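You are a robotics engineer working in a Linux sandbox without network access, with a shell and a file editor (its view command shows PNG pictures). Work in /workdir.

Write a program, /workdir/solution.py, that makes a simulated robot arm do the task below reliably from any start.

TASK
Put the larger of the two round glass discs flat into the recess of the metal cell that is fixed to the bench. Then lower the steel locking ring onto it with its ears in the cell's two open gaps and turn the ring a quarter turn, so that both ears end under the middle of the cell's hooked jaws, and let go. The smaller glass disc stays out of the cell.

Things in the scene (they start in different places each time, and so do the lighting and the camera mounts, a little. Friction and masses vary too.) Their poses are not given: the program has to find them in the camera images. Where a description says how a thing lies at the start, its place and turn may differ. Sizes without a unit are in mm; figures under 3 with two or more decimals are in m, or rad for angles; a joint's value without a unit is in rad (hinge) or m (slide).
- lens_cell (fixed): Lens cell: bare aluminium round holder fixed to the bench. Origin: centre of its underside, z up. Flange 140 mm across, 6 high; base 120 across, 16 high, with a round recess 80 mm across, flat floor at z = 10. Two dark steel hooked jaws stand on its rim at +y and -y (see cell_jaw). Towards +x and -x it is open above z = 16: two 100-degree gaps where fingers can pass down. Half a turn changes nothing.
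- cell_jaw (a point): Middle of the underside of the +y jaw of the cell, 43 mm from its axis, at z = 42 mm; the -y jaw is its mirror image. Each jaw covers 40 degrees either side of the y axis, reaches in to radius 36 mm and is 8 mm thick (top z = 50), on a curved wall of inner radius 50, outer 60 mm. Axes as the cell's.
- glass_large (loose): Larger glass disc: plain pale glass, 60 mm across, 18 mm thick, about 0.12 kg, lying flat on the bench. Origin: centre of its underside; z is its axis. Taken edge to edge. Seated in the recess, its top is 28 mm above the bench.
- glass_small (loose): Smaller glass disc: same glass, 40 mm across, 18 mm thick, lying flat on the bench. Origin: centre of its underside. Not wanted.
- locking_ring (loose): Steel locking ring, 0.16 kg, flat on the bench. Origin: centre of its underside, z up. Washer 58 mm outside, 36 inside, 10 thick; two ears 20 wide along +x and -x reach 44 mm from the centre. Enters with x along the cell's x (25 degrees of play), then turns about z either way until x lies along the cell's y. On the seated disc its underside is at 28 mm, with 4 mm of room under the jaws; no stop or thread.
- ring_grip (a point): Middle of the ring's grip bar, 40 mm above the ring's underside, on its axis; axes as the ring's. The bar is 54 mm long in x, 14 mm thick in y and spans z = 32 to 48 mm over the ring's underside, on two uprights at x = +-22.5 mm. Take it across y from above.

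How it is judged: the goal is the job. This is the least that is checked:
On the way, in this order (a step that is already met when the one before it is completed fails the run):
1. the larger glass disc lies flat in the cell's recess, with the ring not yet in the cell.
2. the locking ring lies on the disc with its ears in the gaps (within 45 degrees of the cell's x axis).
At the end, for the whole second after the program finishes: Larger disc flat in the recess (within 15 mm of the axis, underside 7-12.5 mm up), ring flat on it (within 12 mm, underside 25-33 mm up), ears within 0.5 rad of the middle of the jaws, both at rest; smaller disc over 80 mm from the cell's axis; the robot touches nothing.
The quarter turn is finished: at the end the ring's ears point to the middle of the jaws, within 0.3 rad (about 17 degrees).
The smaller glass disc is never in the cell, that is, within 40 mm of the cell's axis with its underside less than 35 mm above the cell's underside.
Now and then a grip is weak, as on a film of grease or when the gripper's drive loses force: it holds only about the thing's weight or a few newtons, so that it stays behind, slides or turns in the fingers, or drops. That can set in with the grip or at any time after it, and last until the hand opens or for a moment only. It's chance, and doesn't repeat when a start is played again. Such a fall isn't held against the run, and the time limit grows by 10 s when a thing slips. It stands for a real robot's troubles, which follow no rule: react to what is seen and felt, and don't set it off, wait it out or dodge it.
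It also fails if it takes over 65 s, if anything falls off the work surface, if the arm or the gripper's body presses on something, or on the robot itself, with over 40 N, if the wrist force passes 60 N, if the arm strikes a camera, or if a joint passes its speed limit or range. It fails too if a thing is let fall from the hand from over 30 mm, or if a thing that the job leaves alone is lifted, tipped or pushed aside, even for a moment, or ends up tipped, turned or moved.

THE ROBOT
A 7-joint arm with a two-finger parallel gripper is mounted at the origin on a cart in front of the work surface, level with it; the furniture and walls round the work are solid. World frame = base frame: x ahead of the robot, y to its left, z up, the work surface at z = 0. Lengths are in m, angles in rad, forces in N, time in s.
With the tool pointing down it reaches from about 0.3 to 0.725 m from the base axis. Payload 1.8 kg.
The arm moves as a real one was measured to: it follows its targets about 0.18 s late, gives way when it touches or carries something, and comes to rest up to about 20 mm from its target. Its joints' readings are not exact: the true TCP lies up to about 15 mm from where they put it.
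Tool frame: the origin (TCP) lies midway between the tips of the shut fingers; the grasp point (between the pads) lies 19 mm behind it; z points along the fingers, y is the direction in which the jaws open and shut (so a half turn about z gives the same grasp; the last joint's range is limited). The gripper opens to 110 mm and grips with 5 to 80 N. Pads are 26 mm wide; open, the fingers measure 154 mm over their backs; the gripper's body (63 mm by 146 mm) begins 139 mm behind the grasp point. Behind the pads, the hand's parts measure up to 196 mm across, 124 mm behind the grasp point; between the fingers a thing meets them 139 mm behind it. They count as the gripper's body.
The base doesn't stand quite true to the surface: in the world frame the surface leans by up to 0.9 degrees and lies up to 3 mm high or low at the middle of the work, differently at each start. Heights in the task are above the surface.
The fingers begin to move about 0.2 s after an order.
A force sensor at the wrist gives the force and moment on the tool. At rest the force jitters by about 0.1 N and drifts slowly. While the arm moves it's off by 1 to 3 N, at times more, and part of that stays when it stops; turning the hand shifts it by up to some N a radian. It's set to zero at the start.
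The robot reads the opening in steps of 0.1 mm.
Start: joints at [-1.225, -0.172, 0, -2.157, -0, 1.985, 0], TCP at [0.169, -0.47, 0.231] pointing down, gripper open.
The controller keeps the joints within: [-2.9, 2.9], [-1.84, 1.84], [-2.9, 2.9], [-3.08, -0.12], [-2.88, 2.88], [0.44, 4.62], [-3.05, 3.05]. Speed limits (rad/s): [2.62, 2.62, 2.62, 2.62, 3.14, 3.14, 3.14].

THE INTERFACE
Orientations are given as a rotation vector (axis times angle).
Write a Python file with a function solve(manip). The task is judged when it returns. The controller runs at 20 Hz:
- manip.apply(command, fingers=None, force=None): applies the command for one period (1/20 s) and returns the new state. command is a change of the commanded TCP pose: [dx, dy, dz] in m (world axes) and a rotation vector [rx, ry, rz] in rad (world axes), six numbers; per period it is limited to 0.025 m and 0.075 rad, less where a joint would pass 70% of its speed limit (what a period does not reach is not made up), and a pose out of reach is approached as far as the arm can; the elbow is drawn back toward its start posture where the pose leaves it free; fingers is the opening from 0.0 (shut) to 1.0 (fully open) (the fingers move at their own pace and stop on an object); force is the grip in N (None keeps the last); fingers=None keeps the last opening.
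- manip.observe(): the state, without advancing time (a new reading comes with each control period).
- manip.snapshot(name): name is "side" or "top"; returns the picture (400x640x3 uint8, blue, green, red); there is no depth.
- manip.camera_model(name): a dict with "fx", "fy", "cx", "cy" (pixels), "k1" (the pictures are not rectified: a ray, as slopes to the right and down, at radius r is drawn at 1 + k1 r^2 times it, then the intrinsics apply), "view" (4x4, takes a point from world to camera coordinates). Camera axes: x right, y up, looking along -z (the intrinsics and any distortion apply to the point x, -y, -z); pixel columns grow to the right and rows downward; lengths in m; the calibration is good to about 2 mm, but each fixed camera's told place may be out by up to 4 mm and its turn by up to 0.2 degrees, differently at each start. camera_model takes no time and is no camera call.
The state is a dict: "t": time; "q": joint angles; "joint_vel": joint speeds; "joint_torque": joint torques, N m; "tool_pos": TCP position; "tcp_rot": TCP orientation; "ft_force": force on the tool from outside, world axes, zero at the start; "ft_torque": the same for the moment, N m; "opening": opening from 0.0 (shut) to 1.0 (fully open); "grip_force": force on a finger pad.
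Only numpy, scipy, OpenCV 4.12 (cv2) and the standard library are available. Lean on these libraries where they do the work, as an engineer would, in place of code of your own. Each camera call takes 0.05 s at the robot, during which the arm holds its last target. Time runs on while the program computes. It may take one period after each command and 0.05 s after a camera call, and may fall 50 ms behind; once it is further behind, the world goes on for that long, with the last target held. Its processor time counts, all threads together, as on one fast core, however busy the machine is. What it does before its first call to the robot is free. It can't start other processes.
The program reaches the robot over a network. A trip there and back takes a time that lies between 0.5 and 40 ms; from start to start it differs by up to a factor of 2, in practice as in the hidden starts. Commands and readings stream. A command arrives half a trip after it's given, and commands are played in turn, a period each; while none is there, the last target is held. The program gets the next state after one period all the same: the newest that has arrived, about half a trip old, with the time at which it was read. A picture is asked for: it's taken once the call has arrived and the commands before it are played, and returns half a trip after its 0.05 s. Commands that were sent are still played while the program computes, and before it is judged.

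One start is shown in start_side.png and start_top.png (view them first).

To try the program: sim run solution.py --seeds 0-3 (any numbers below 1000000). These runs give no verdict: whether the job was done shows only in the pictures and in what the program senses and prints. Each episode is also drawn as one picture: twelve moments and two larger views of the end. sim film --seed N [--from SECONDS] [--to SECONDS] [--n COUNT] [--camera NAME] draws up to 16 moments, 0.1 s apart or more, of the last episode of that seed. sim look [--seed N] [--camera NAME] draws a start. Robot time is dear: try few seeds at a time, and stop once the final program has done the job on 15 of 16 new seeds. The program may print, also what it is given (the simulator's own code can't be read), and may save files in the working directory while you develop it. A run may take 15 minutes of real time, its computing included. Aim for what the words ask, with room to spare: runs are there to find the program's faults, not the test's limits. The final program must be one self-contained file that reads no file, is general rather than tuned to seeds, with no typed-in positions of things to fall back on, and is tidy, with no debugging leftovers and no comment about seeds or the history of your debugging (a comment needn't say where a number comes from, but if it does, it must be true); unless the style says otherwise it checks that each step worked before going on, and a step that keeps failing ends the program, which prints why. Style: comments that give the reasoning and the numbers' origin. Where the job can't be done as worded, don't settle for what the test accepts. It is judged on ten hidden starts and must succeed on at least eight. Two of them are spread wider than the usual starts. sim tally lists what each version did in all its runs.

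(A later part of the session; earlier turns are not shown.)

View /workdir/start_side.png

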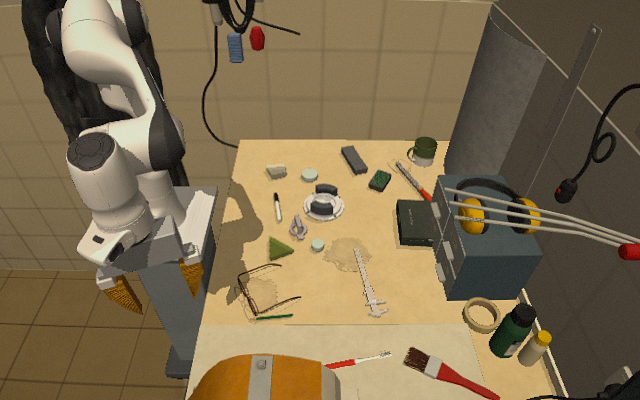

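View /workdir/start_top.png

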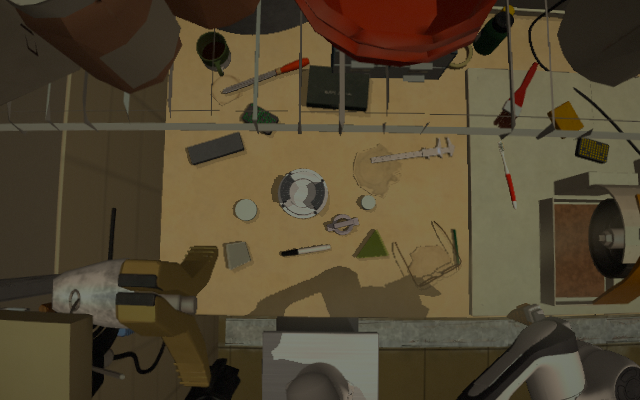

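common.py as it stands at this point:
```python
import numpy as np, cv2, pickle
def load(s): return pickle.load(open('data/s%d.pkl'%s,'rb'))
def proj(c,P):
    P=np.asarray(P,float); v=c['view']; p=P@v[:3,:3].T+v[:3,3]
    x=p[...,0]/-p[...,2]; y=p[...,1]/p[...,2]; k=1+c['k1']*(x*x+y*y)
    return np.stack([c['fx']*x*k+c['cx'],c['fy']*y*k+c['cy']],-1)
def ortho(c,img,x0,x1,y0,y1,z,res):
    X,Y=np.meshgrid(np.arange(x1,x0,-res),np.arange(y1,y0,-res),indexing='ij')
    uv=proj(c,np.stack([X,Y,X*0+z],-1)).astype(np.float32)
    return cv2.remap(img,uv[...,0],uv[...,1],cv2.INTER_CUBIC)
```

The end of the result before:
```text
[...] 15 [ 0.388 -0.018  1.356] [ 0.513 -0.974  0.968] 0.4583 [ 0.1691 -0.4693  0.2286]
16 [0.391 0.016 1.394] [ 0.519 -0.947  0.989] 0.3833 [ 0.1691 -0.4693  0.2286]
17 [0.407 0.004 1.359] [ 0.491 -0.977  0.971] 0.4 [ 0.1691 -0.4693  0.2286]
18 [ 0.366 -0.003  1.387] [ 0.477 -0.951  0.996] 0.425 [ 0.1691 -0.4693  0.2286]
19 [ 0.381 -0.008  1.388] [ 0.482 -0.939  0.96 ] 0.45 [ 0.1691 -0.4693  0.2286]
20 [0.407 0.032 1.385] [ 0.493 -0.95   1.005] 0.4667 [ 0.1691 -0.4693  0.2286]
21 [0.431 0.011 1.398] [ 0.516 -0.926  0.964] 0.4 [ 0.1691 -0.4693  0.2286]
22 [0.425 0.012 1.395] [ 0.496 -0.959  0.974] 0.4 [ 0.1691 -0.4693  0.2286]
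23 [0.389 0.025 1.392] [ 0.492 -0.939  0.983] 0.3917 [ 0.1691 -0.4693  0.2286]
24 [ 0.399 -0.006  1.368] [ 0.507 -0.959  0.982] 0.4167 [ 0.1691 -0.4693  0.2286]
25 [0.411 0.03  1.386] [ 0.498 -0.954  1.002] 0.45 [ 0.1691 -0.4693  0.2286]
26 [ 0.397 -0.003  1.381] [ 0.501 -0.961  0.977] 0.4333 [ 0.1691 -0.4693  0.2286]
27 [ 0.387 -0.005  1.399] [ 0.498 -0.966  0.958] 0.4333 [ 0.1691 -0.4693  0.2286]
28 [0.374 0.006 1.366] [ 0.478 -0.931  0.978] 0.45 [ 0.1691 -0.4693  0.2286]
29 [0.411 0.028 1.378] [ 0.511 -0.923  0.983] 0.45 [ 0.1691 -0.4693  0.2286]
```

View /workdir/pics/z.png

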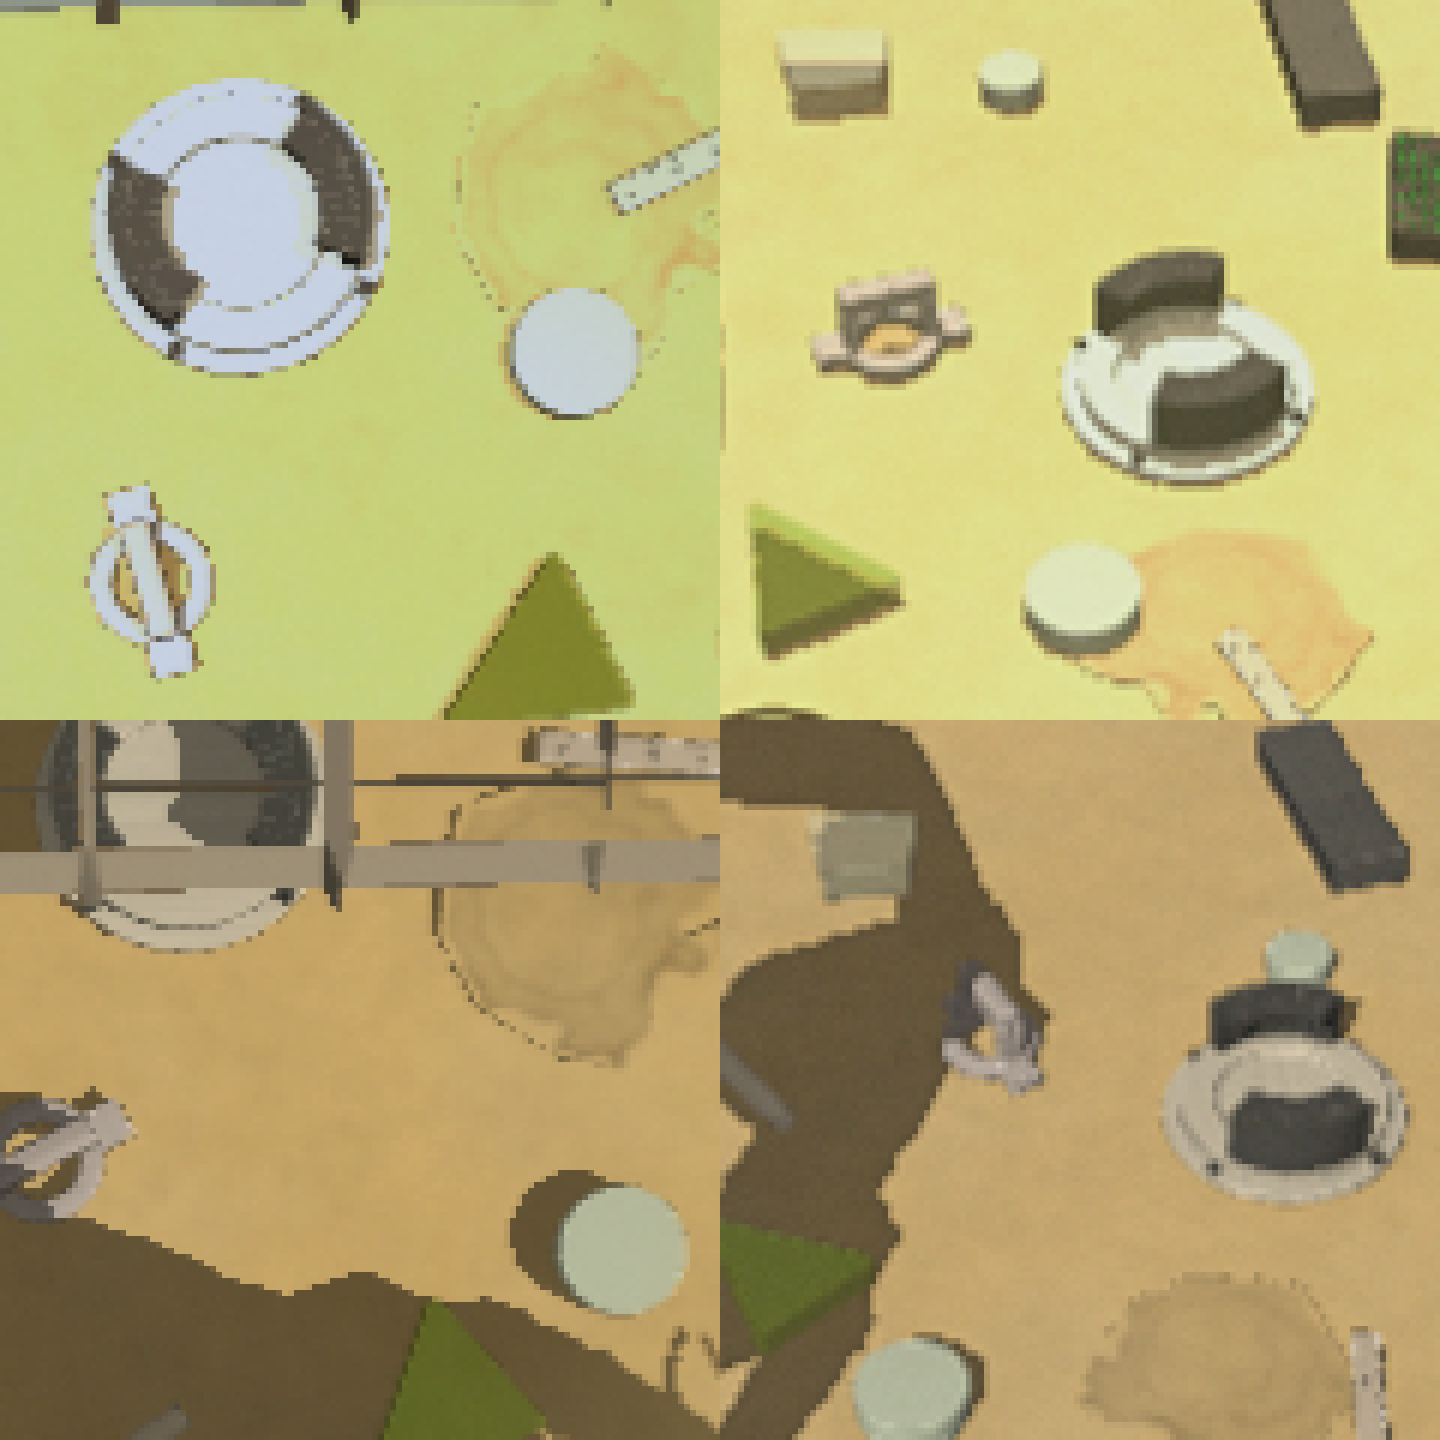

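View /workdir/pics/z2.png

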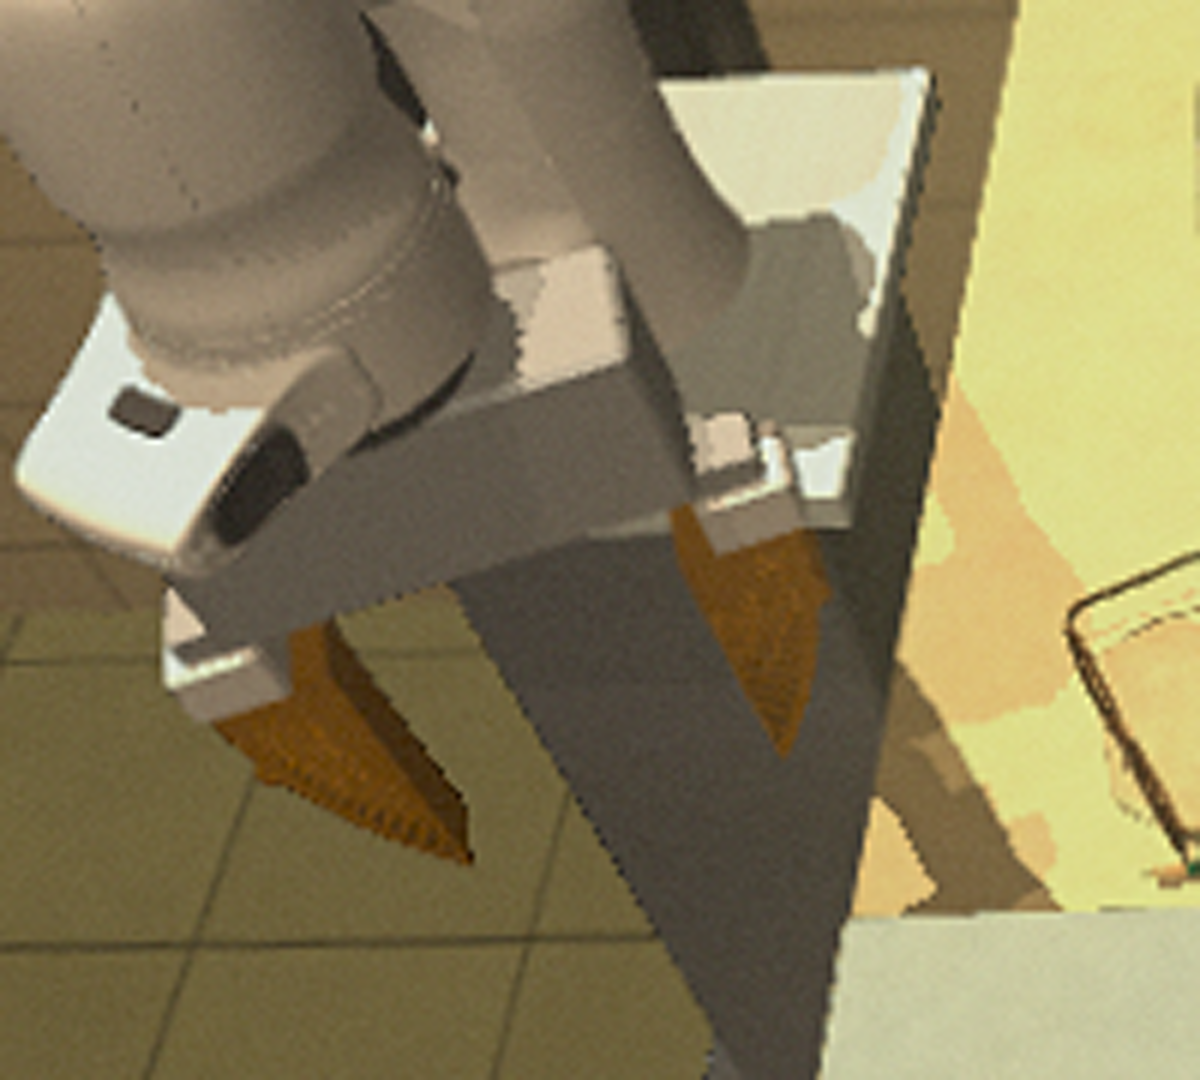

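```bash
cd /workdir; python3 - <<'E'
from common import *
T=[]
for s in (4,6,7,11,13,20,24,25):
    d=load(s)
    for n in('top','side'):
        f=np.log(np.mean(d['img'][n][:2],0).astype('f4')+4)
        c=f[...,0]-.5*(f[...,1]+f[...,2])
        c=c[120:300,170:470] if n=='top' else c[135:315,200:420]
        c=c-np.median(c)
        T.append(cv2.applyColorMap(np.clip((c+.3)/.9*255,0,255).astype('u1'),cv2.COLORMAP_TURBO))
cv2.imwrite('pics/z.png',cv2.resize(np.vstack([np.hstack(T[i:i+4]) for i in range(0,16,4)]),None,fx=1.8,fy=1.8,interpolation=0))
E
cat > exp1.py <<'E'
import numpy as np, cv2, pickle, time
from scipy.spatial.transform import Rotation as R
def down(yaw): return R.from_euler('z',yaw)*R.from_euler('x',np.pi)
def solve(m):
    s=m.observe(); log=[]; shots=[]
    cp=s['tool_pos'].copy(); cp[2]=.231; cr=R.from_rotvec(s['tcp_rot'])
    st={'p':cp,'r':down(-1.225),'s':s}
    def step(p,r,f=None):
        s=m.apply(np.r_[p-st['p'],(r*st['r'].inv()).as_rotvec()],f); st.update(p=p,r=r,s=s); log.append((p,r.as_rotvec(),s))
    def go(p,yaw,T,hold,f=None):
        p0=st['p'];r0=st['r'];w=(down(yaw)*r0.inv()).as_rotvec();n=int(T*20)
        for i in range(1,n+1):
            u=i/n;u=u*u*(3-2*u); step(p0+(np.array(p)-p0)*u,R.from_rotvec(w*u)*r0,f)
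        for i in range(int(hold*20)): step(st['p'],st['r'])
    def shot(): shots.append(({n:m.snapshot(n) for n in('side','top')},m.observe()))
    shot()
    go([.42,-.3,.2],-1.57,1.5,1);shot()
    go([.42,-.3,.2],-.8,1,.4);shot()
    go([.42,-.3,.2],0,1,.4);shot()
    go([.42,-.3,.2],.8,1,.4);shot()
    go([.42,-.3,.2],1.57,1,.4);shot()
    go([.42,-.3,.09],1.57,1,1,0.);shot()
    go([.6,-.3,.09],.8,1.2,1,.55);shot()
    go([.6,0,.09],0,1.5,1,1.);shot()
    go([.6,.3,.09],-.8,1.5,1);shot()
    go([.42,.3,.09],-1.57,1.2,1);shot()
    go([.42,0,.09],-1.57,1.5,1);shot()
    go([.55,0,.09],-1.57,1,1);shot()
    for dv in np.eye(3)*.02:
        go(np.array([.55,0,.09])+dv,-1.57,1.5,.5);shot()
        go(np.array([.55,0,.09]),-1.57,1.5,.5);shot()
    go([.55,0,.09],0,1.7,.6);shot()
    go([.55,0,.09],1.57,1.7,.6);shot()
    go([.68,0,.09],1.57,1,1);shot()
    pickle.dump(dict(log=log,shots=shots,cam={n:m.camera_model(n) for n in('side','top')}),open('data/exp1.pkl','wb'))
E
sim run exp1.py --seeds 8; python3 -c "import matplotlib"
```

View /workdir/pics/z.png

```text
seed 8: ran (47.38 s)
  peaks (forces smoothed over 0.04 s; joint_speed as a share of its limit): {'wrist_N': 1.46, 'joint_speed': 0.43}
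seed 8 drawn, picture: /workdir/pics/film_33_8.png
1 run
Traceback (most recent call last):
  File "<string>", line 1, in <module>
    import matplotlib
ModuleNotFoundError: No module named 'matplotlib'
```

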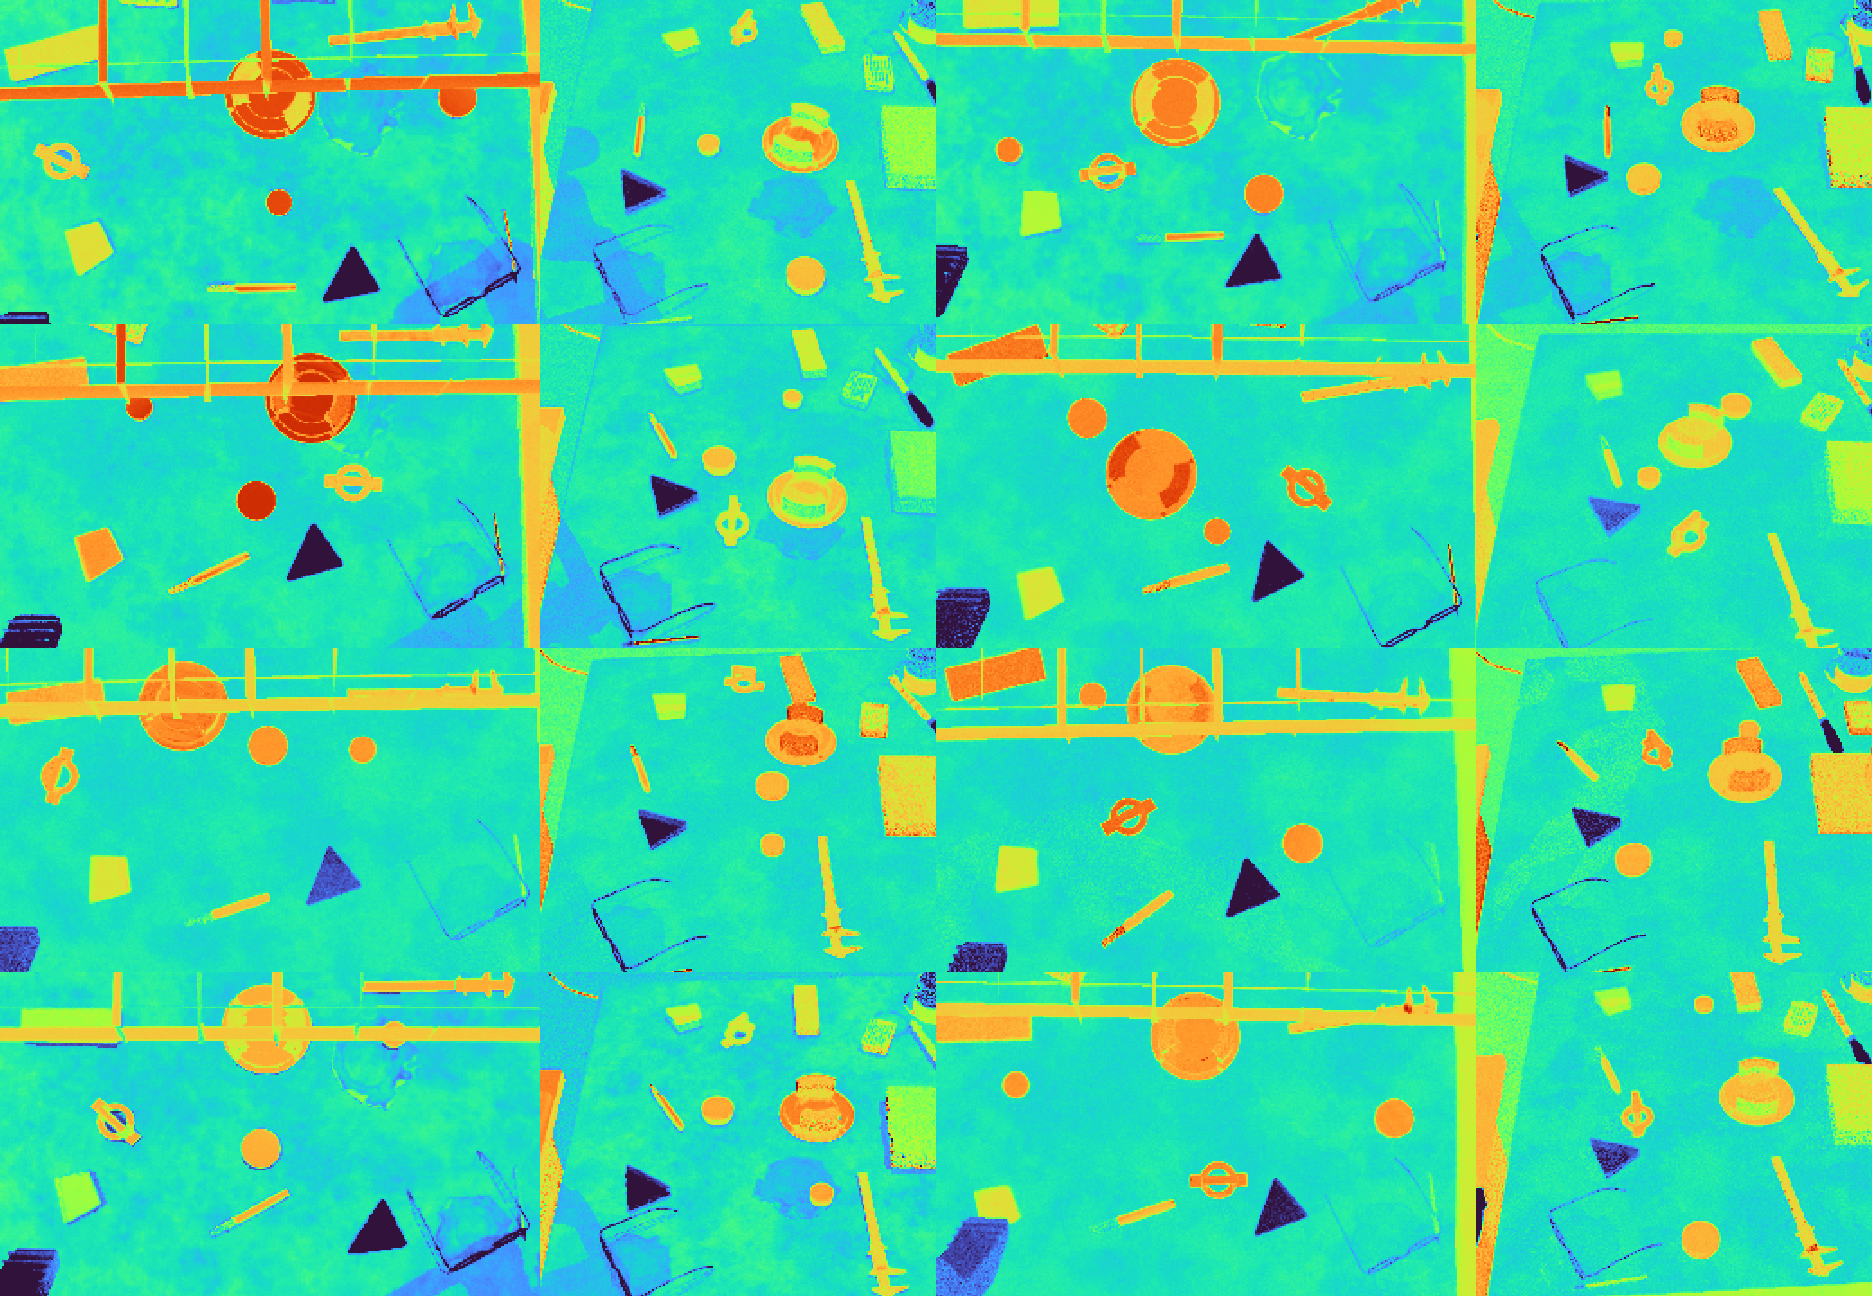

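```bash
cd /workdir; cat >> common.py <<'E'
from scipy.spatial.transform import Rotation as R
def plot(t,panels,fn,W=1800,H=200):
    out=[]
    for name,Y in panels:
        Y=np.asarray(Y,float).reshape(len(t),-1); im=np.full((H,W,3),255,'u1'); lo,hi=np.nanmin(Y),np.nanmax(Y)+1e-9
        X=(t-t[0])/(t[-1]-t[0])*(W-70)+60; f=lambda y:H-8-(y-lo)/(hi-lo)*(H-16)
        for k in range(int(t[0])+1,int(t[-1])+1):
            x=int(np.interp(k,t,X)); cv2.line(im,(x,0),(x,H),(225,225,225)); cv2.putText(im,str(k),(x,H-2),0,.35,(0,0,0))
        for v in list(np.linspace(lo,hi,5)): cv2.putText(im,'%.3g'%v,(0,int(f(v))+4),0,.4,(0,0,0))
        if lo<0<hi: cv2.line(im,(60,int(f(0))),(W,int(f(0))),(150,150,150))
        for y,c in zip(Y.T,[(0,0,255),(0,160,0),(255,0,0),(0,0,0),(255,0,255),(0,180,220),(200,200,0)]): cv2.polylines(im,[np.c_[X,f(y)].astype('i4')],False,c,1,cv2.LINE_AA)
        cv2.putText(im,name,(70,14),0,.5,(0,0,0)); im[-1]=0; out.append(im)
    cv2.imwrite(fn,np.vstack(out))
E
python3 - <<'E'
from common import *
d=pickle.load(open('data/exp1.pkl','rb'));L=d['log']
t=np.array([l[2]['t'] for l in L]);g=lambda k:np.array([l[2][k] for l in L])
cp=np.array([l[0] for l in L]);cr=R.from_rotvec([l[1] for l in L])
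dl=np.stack([np.interp(t-.18,t,c) for c in cp.T],1)
er=(R.from_rotvec(g('tcp_rot'))*cr.inv()).as_rotvec()
plot(t,[('cmd',cp),('err vs delayed mm',(g('tool_pos')-dl)*1e3),('rot err deg',np.clip(np.degrees(er),-4,4)),('F',g('ft_force')),('M',g('ft_torque')),('open',g('opening')),('q',g('q'))],'pics/p.png')
for n in('side','top'):
  T=[]
  for im,s in d['shots'][:15]:
    u,v=proj(d['cam'][n],s['tool_pos']); 
    c=cv2.resize(cv2.getRectSubPix(im[n],(120,120),(round(u)+.5,round(v)-(19.5 if n=='side' else -.5))),None,fx=3,fy=3,interpolation=cv2.INTER_CUBIC);T.append(c)
  cv2.imwrite(f'pics/z_{n}.png',np.vstack([np.hstack(T[i:i+5]) for i in range(0,15,5)]))
E
```

View /workdir/pics/p.png

View /workdir/pics/z_side.png

View /workdir/pics/z_top.png

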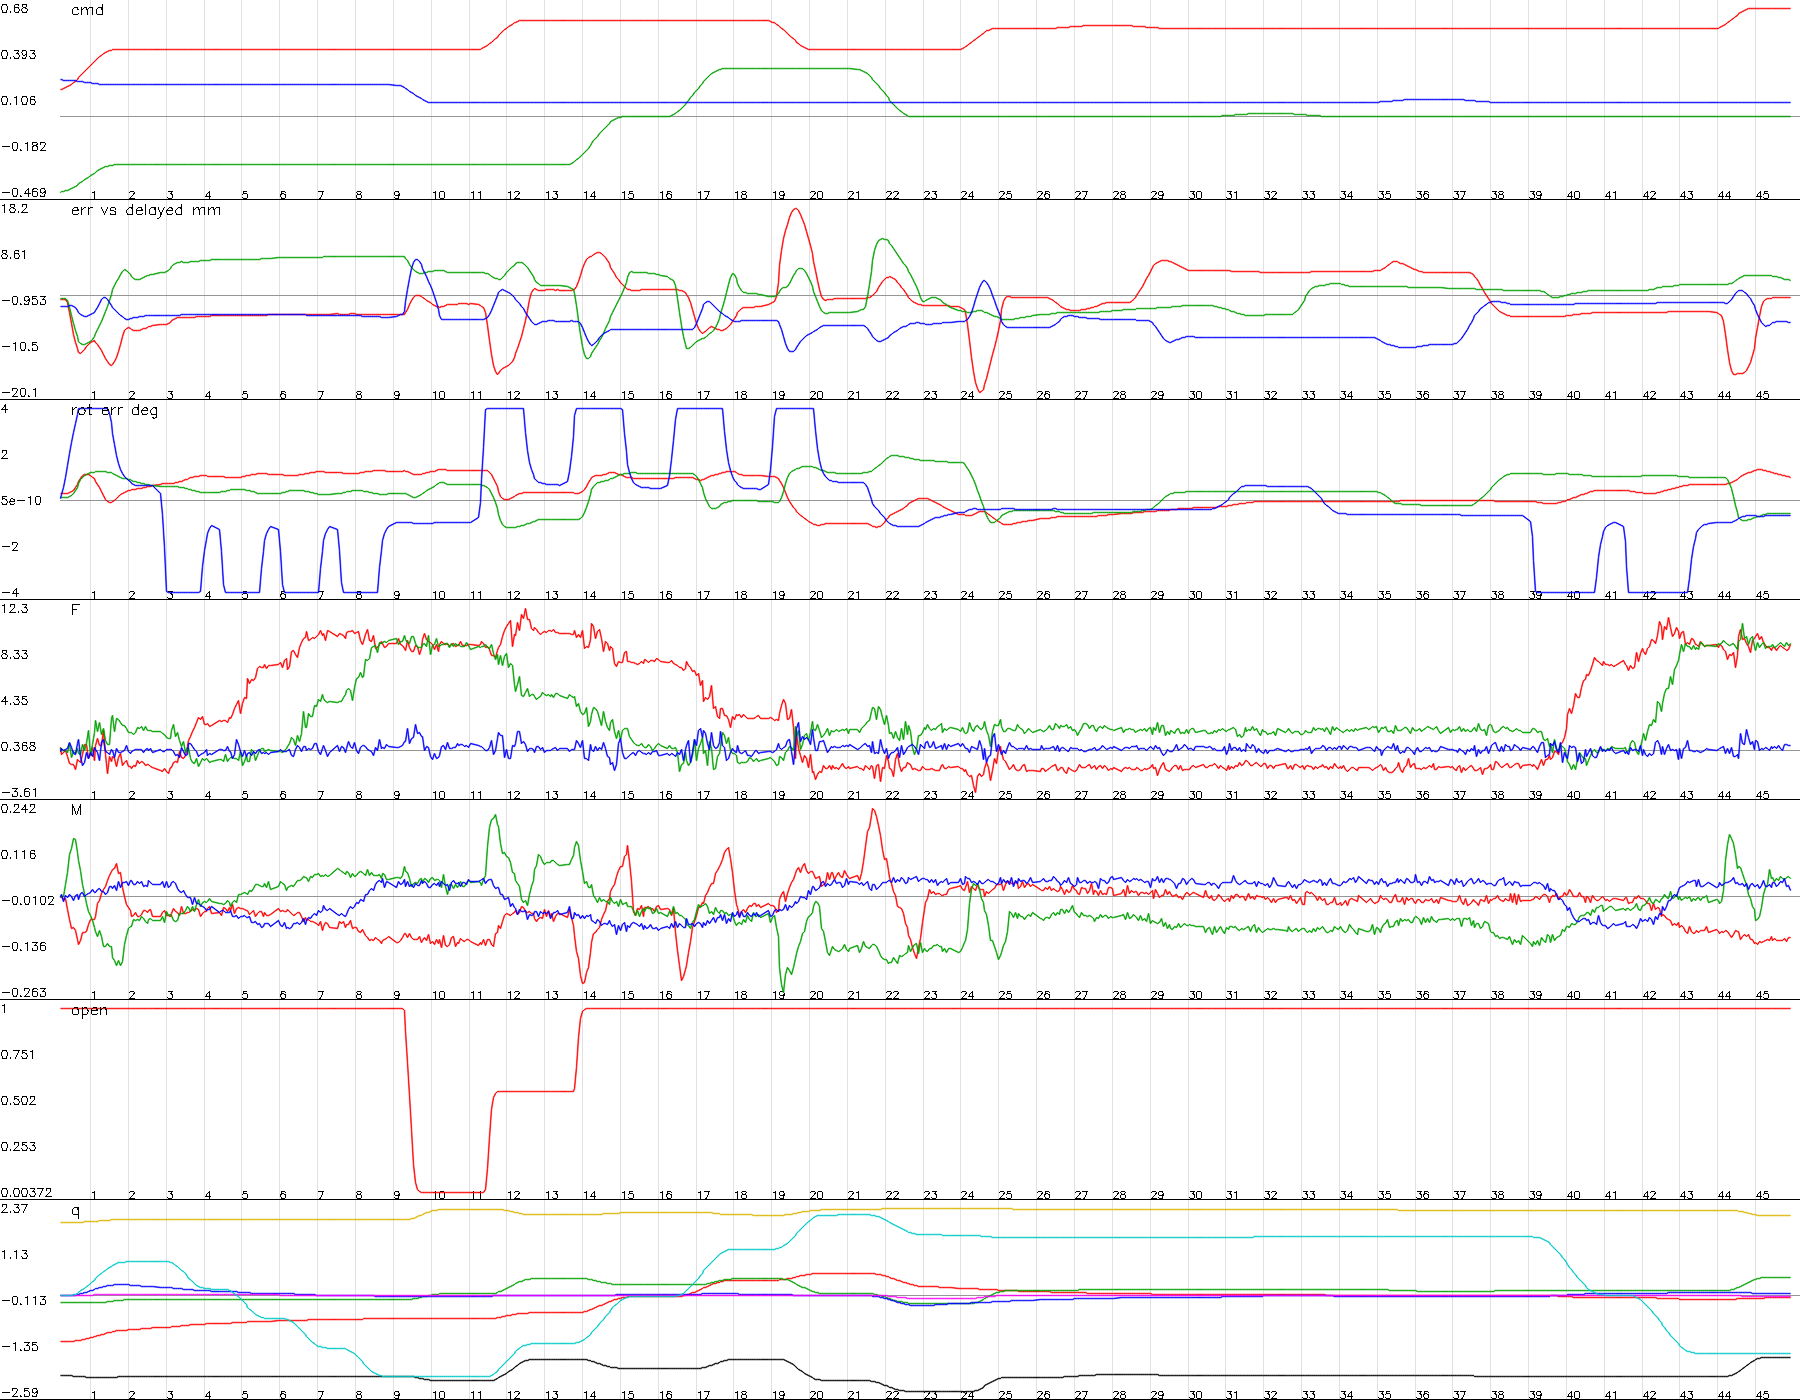

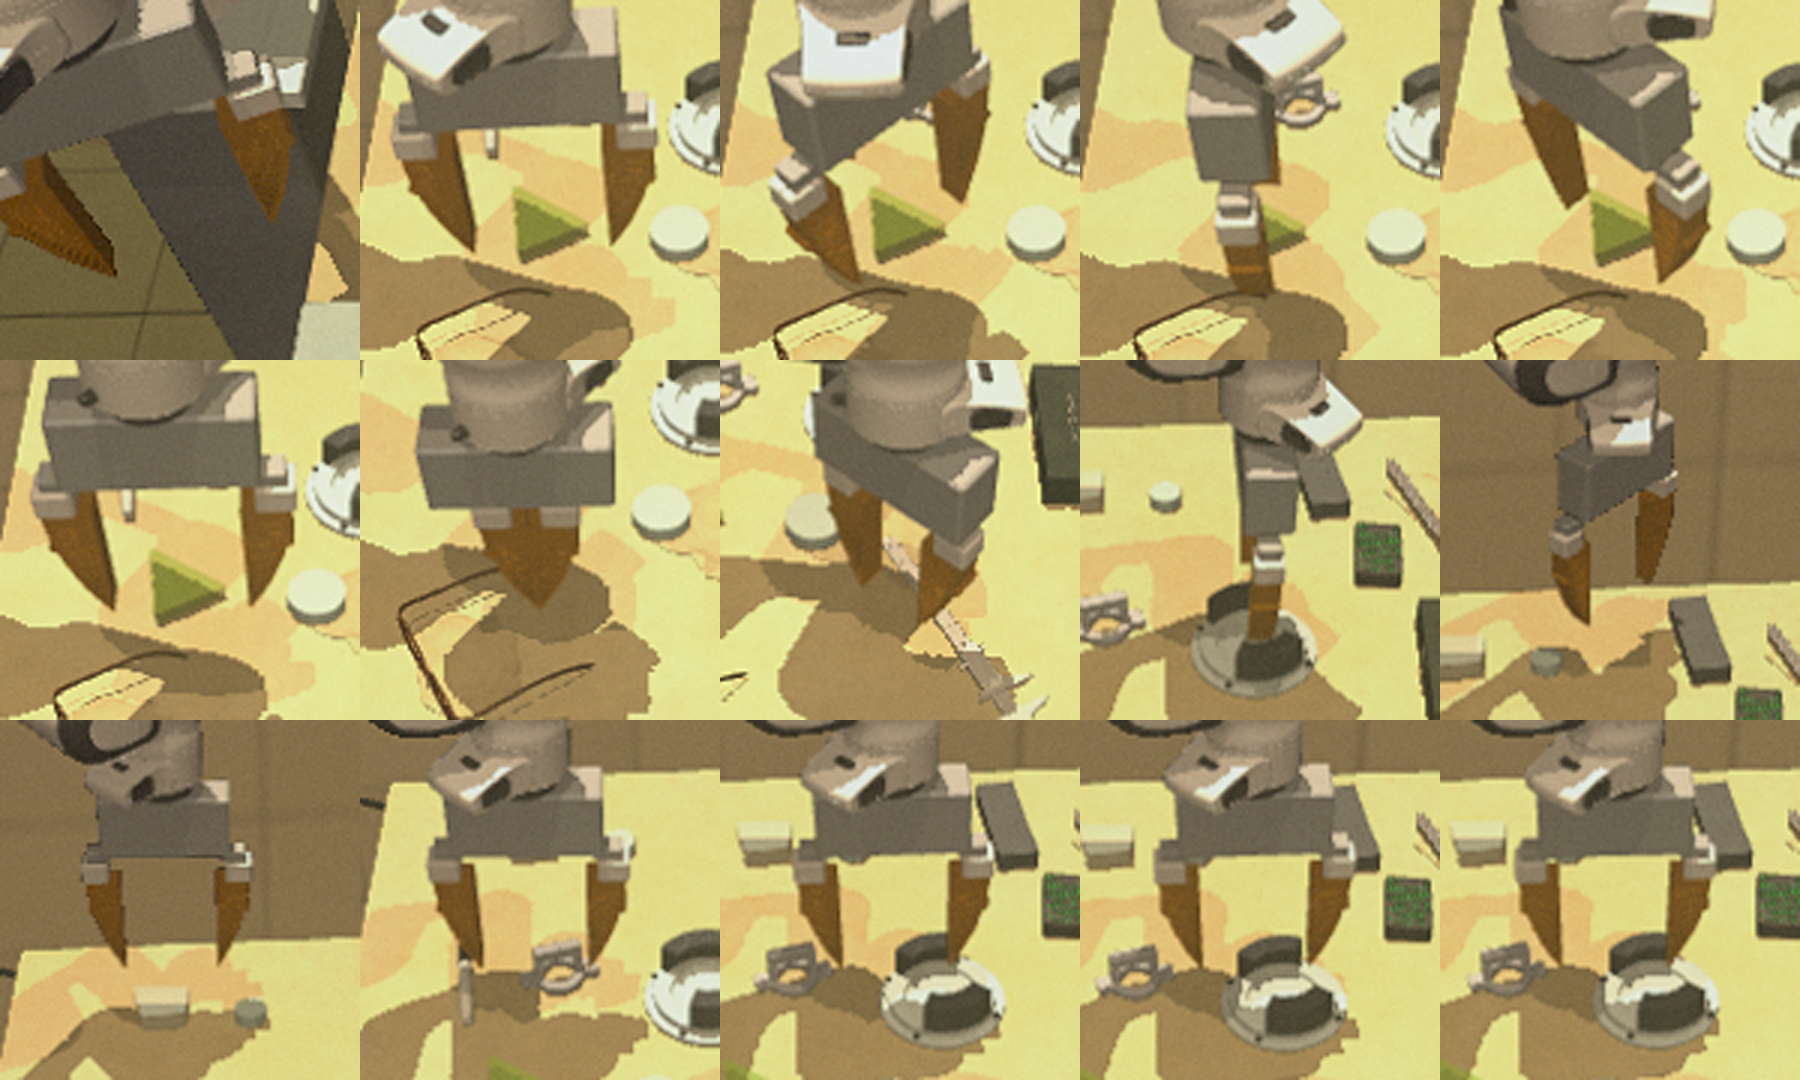

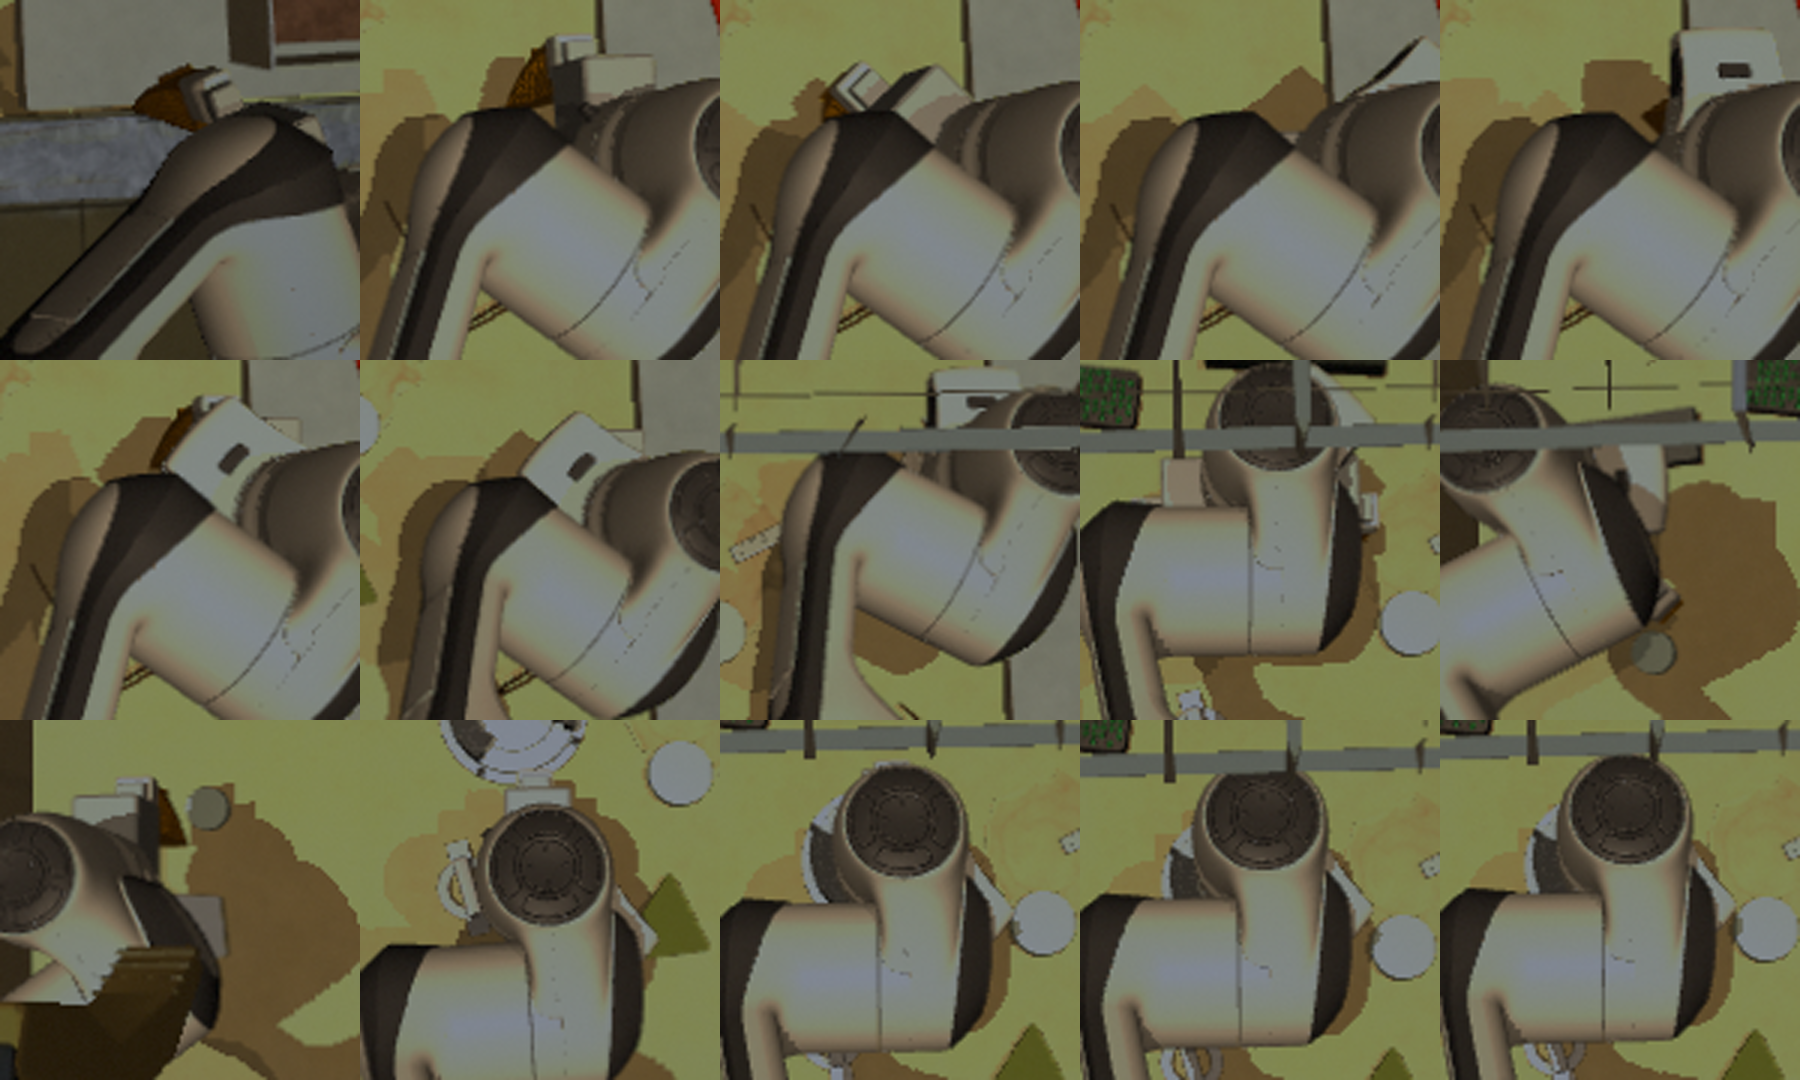

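```bash
cd /workdir; cat >> common.py <<'E'
DH=[(0,.333,0),(0,0,-1),(0,.316,1),(.0825,0,1),(-.0825,.384,-1),(0,0,1),(.088,0,1)]
def fk(q):
    T=np.eye(4);O=[];Z=[]
    for (a,d,al),th in zip(DH,q):
        ca,sa=(1,0) if al==0 else (0,al);c,s=np.cos(th),np.sin(th)
        T=T@np.array([[c,-s,0,a],[s*ca,c*ca,-sa,-d*sa],[s*sa,c*sa,ca,d*ca],[0,0,0,1]]);O.append(T[:3,3]);Z.append(T[:3,2])
    return T,np.array(O),np.array(Z)
def jac(q,p):
    T,O,Z=fk(q);return np.r_[np.cross(Z,p-O).T,Z.T]
E
python3 - <<'E'
from common import *
np.set_printoptions(precision=4,suppress=True,linewidth=150)
d=pickle.load(open('data/exp1.pkl','rb'));L=d['log']
t=np.array([l[2]['t'] for l in L]);g=lambda k:np.array([l[2][k] for l in L])
for l in L[::200]:
    s=l[2];T=fk(s['q'])[0];print(T[:3,:3].T@(s['tool_pos']-T[:3,3]),(R.from_matrix(T[:3,:3]).inv()*R.from_rotvec(s['tcp_rot'])).as_rotvec())
off=T[:3,:3].T@(s['tool_pos']-T[:3,3]);ro=R.from_matrix(T[:3,:3]).inv()*R.from_rotvec(s['tcp_rot'])
QC=[]
for p,r,s in L:
    q=s['q'].copy()
    for _ in range(4):
        T=fk(q)[0];pp=T[:3,3]+T[:3,:3]@off
        q+=np.linalg.pinv(jac(q,pp))@np.r_[p-pp,(R.from_rotvec(r)*(R.from_matrix(T[:3,:3])*ro).inv()).as_rotvec()]
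    QC.append(q)
QC=np.array(QC);Q=g('q');V=np.gradient(Q,t,axis=0)
np.savez('data/id.npz',t=t,QC=QC,Q=Q)
plot(t,[('j%d err mrad / vel'%(j+1),np.c_[np.clip((np.interp(t-.18,t,QC[:,j])-Q[:,j])*1e3,-40,40),np.clip(V[:,j]*100,-10,10)]) for j in range(7)],'pics/p.png')
print(np.diff(t)[:20])
E
```

View /workdir/pics/p.png

```text
[-0.     -0.      0.3483] [ 0. -0. -0.]
[0.     0.     0.3483] [-0.  0.  0.]
[-0.      0.      0.3483] [-0. -0. -0.]
[-0.     -0.      0.3483] [ 0. -0.  0.]
[ 0.     -0.      0.3483] [0. 0. 0.]
[0.05 0.05 0.05 0.05 0.05 0.05 0.05 0.05 0.05 0.05 0.05 0.05 0.05 0.05 0.05 0.05 0.05 0.05 0.05 0.05]
```

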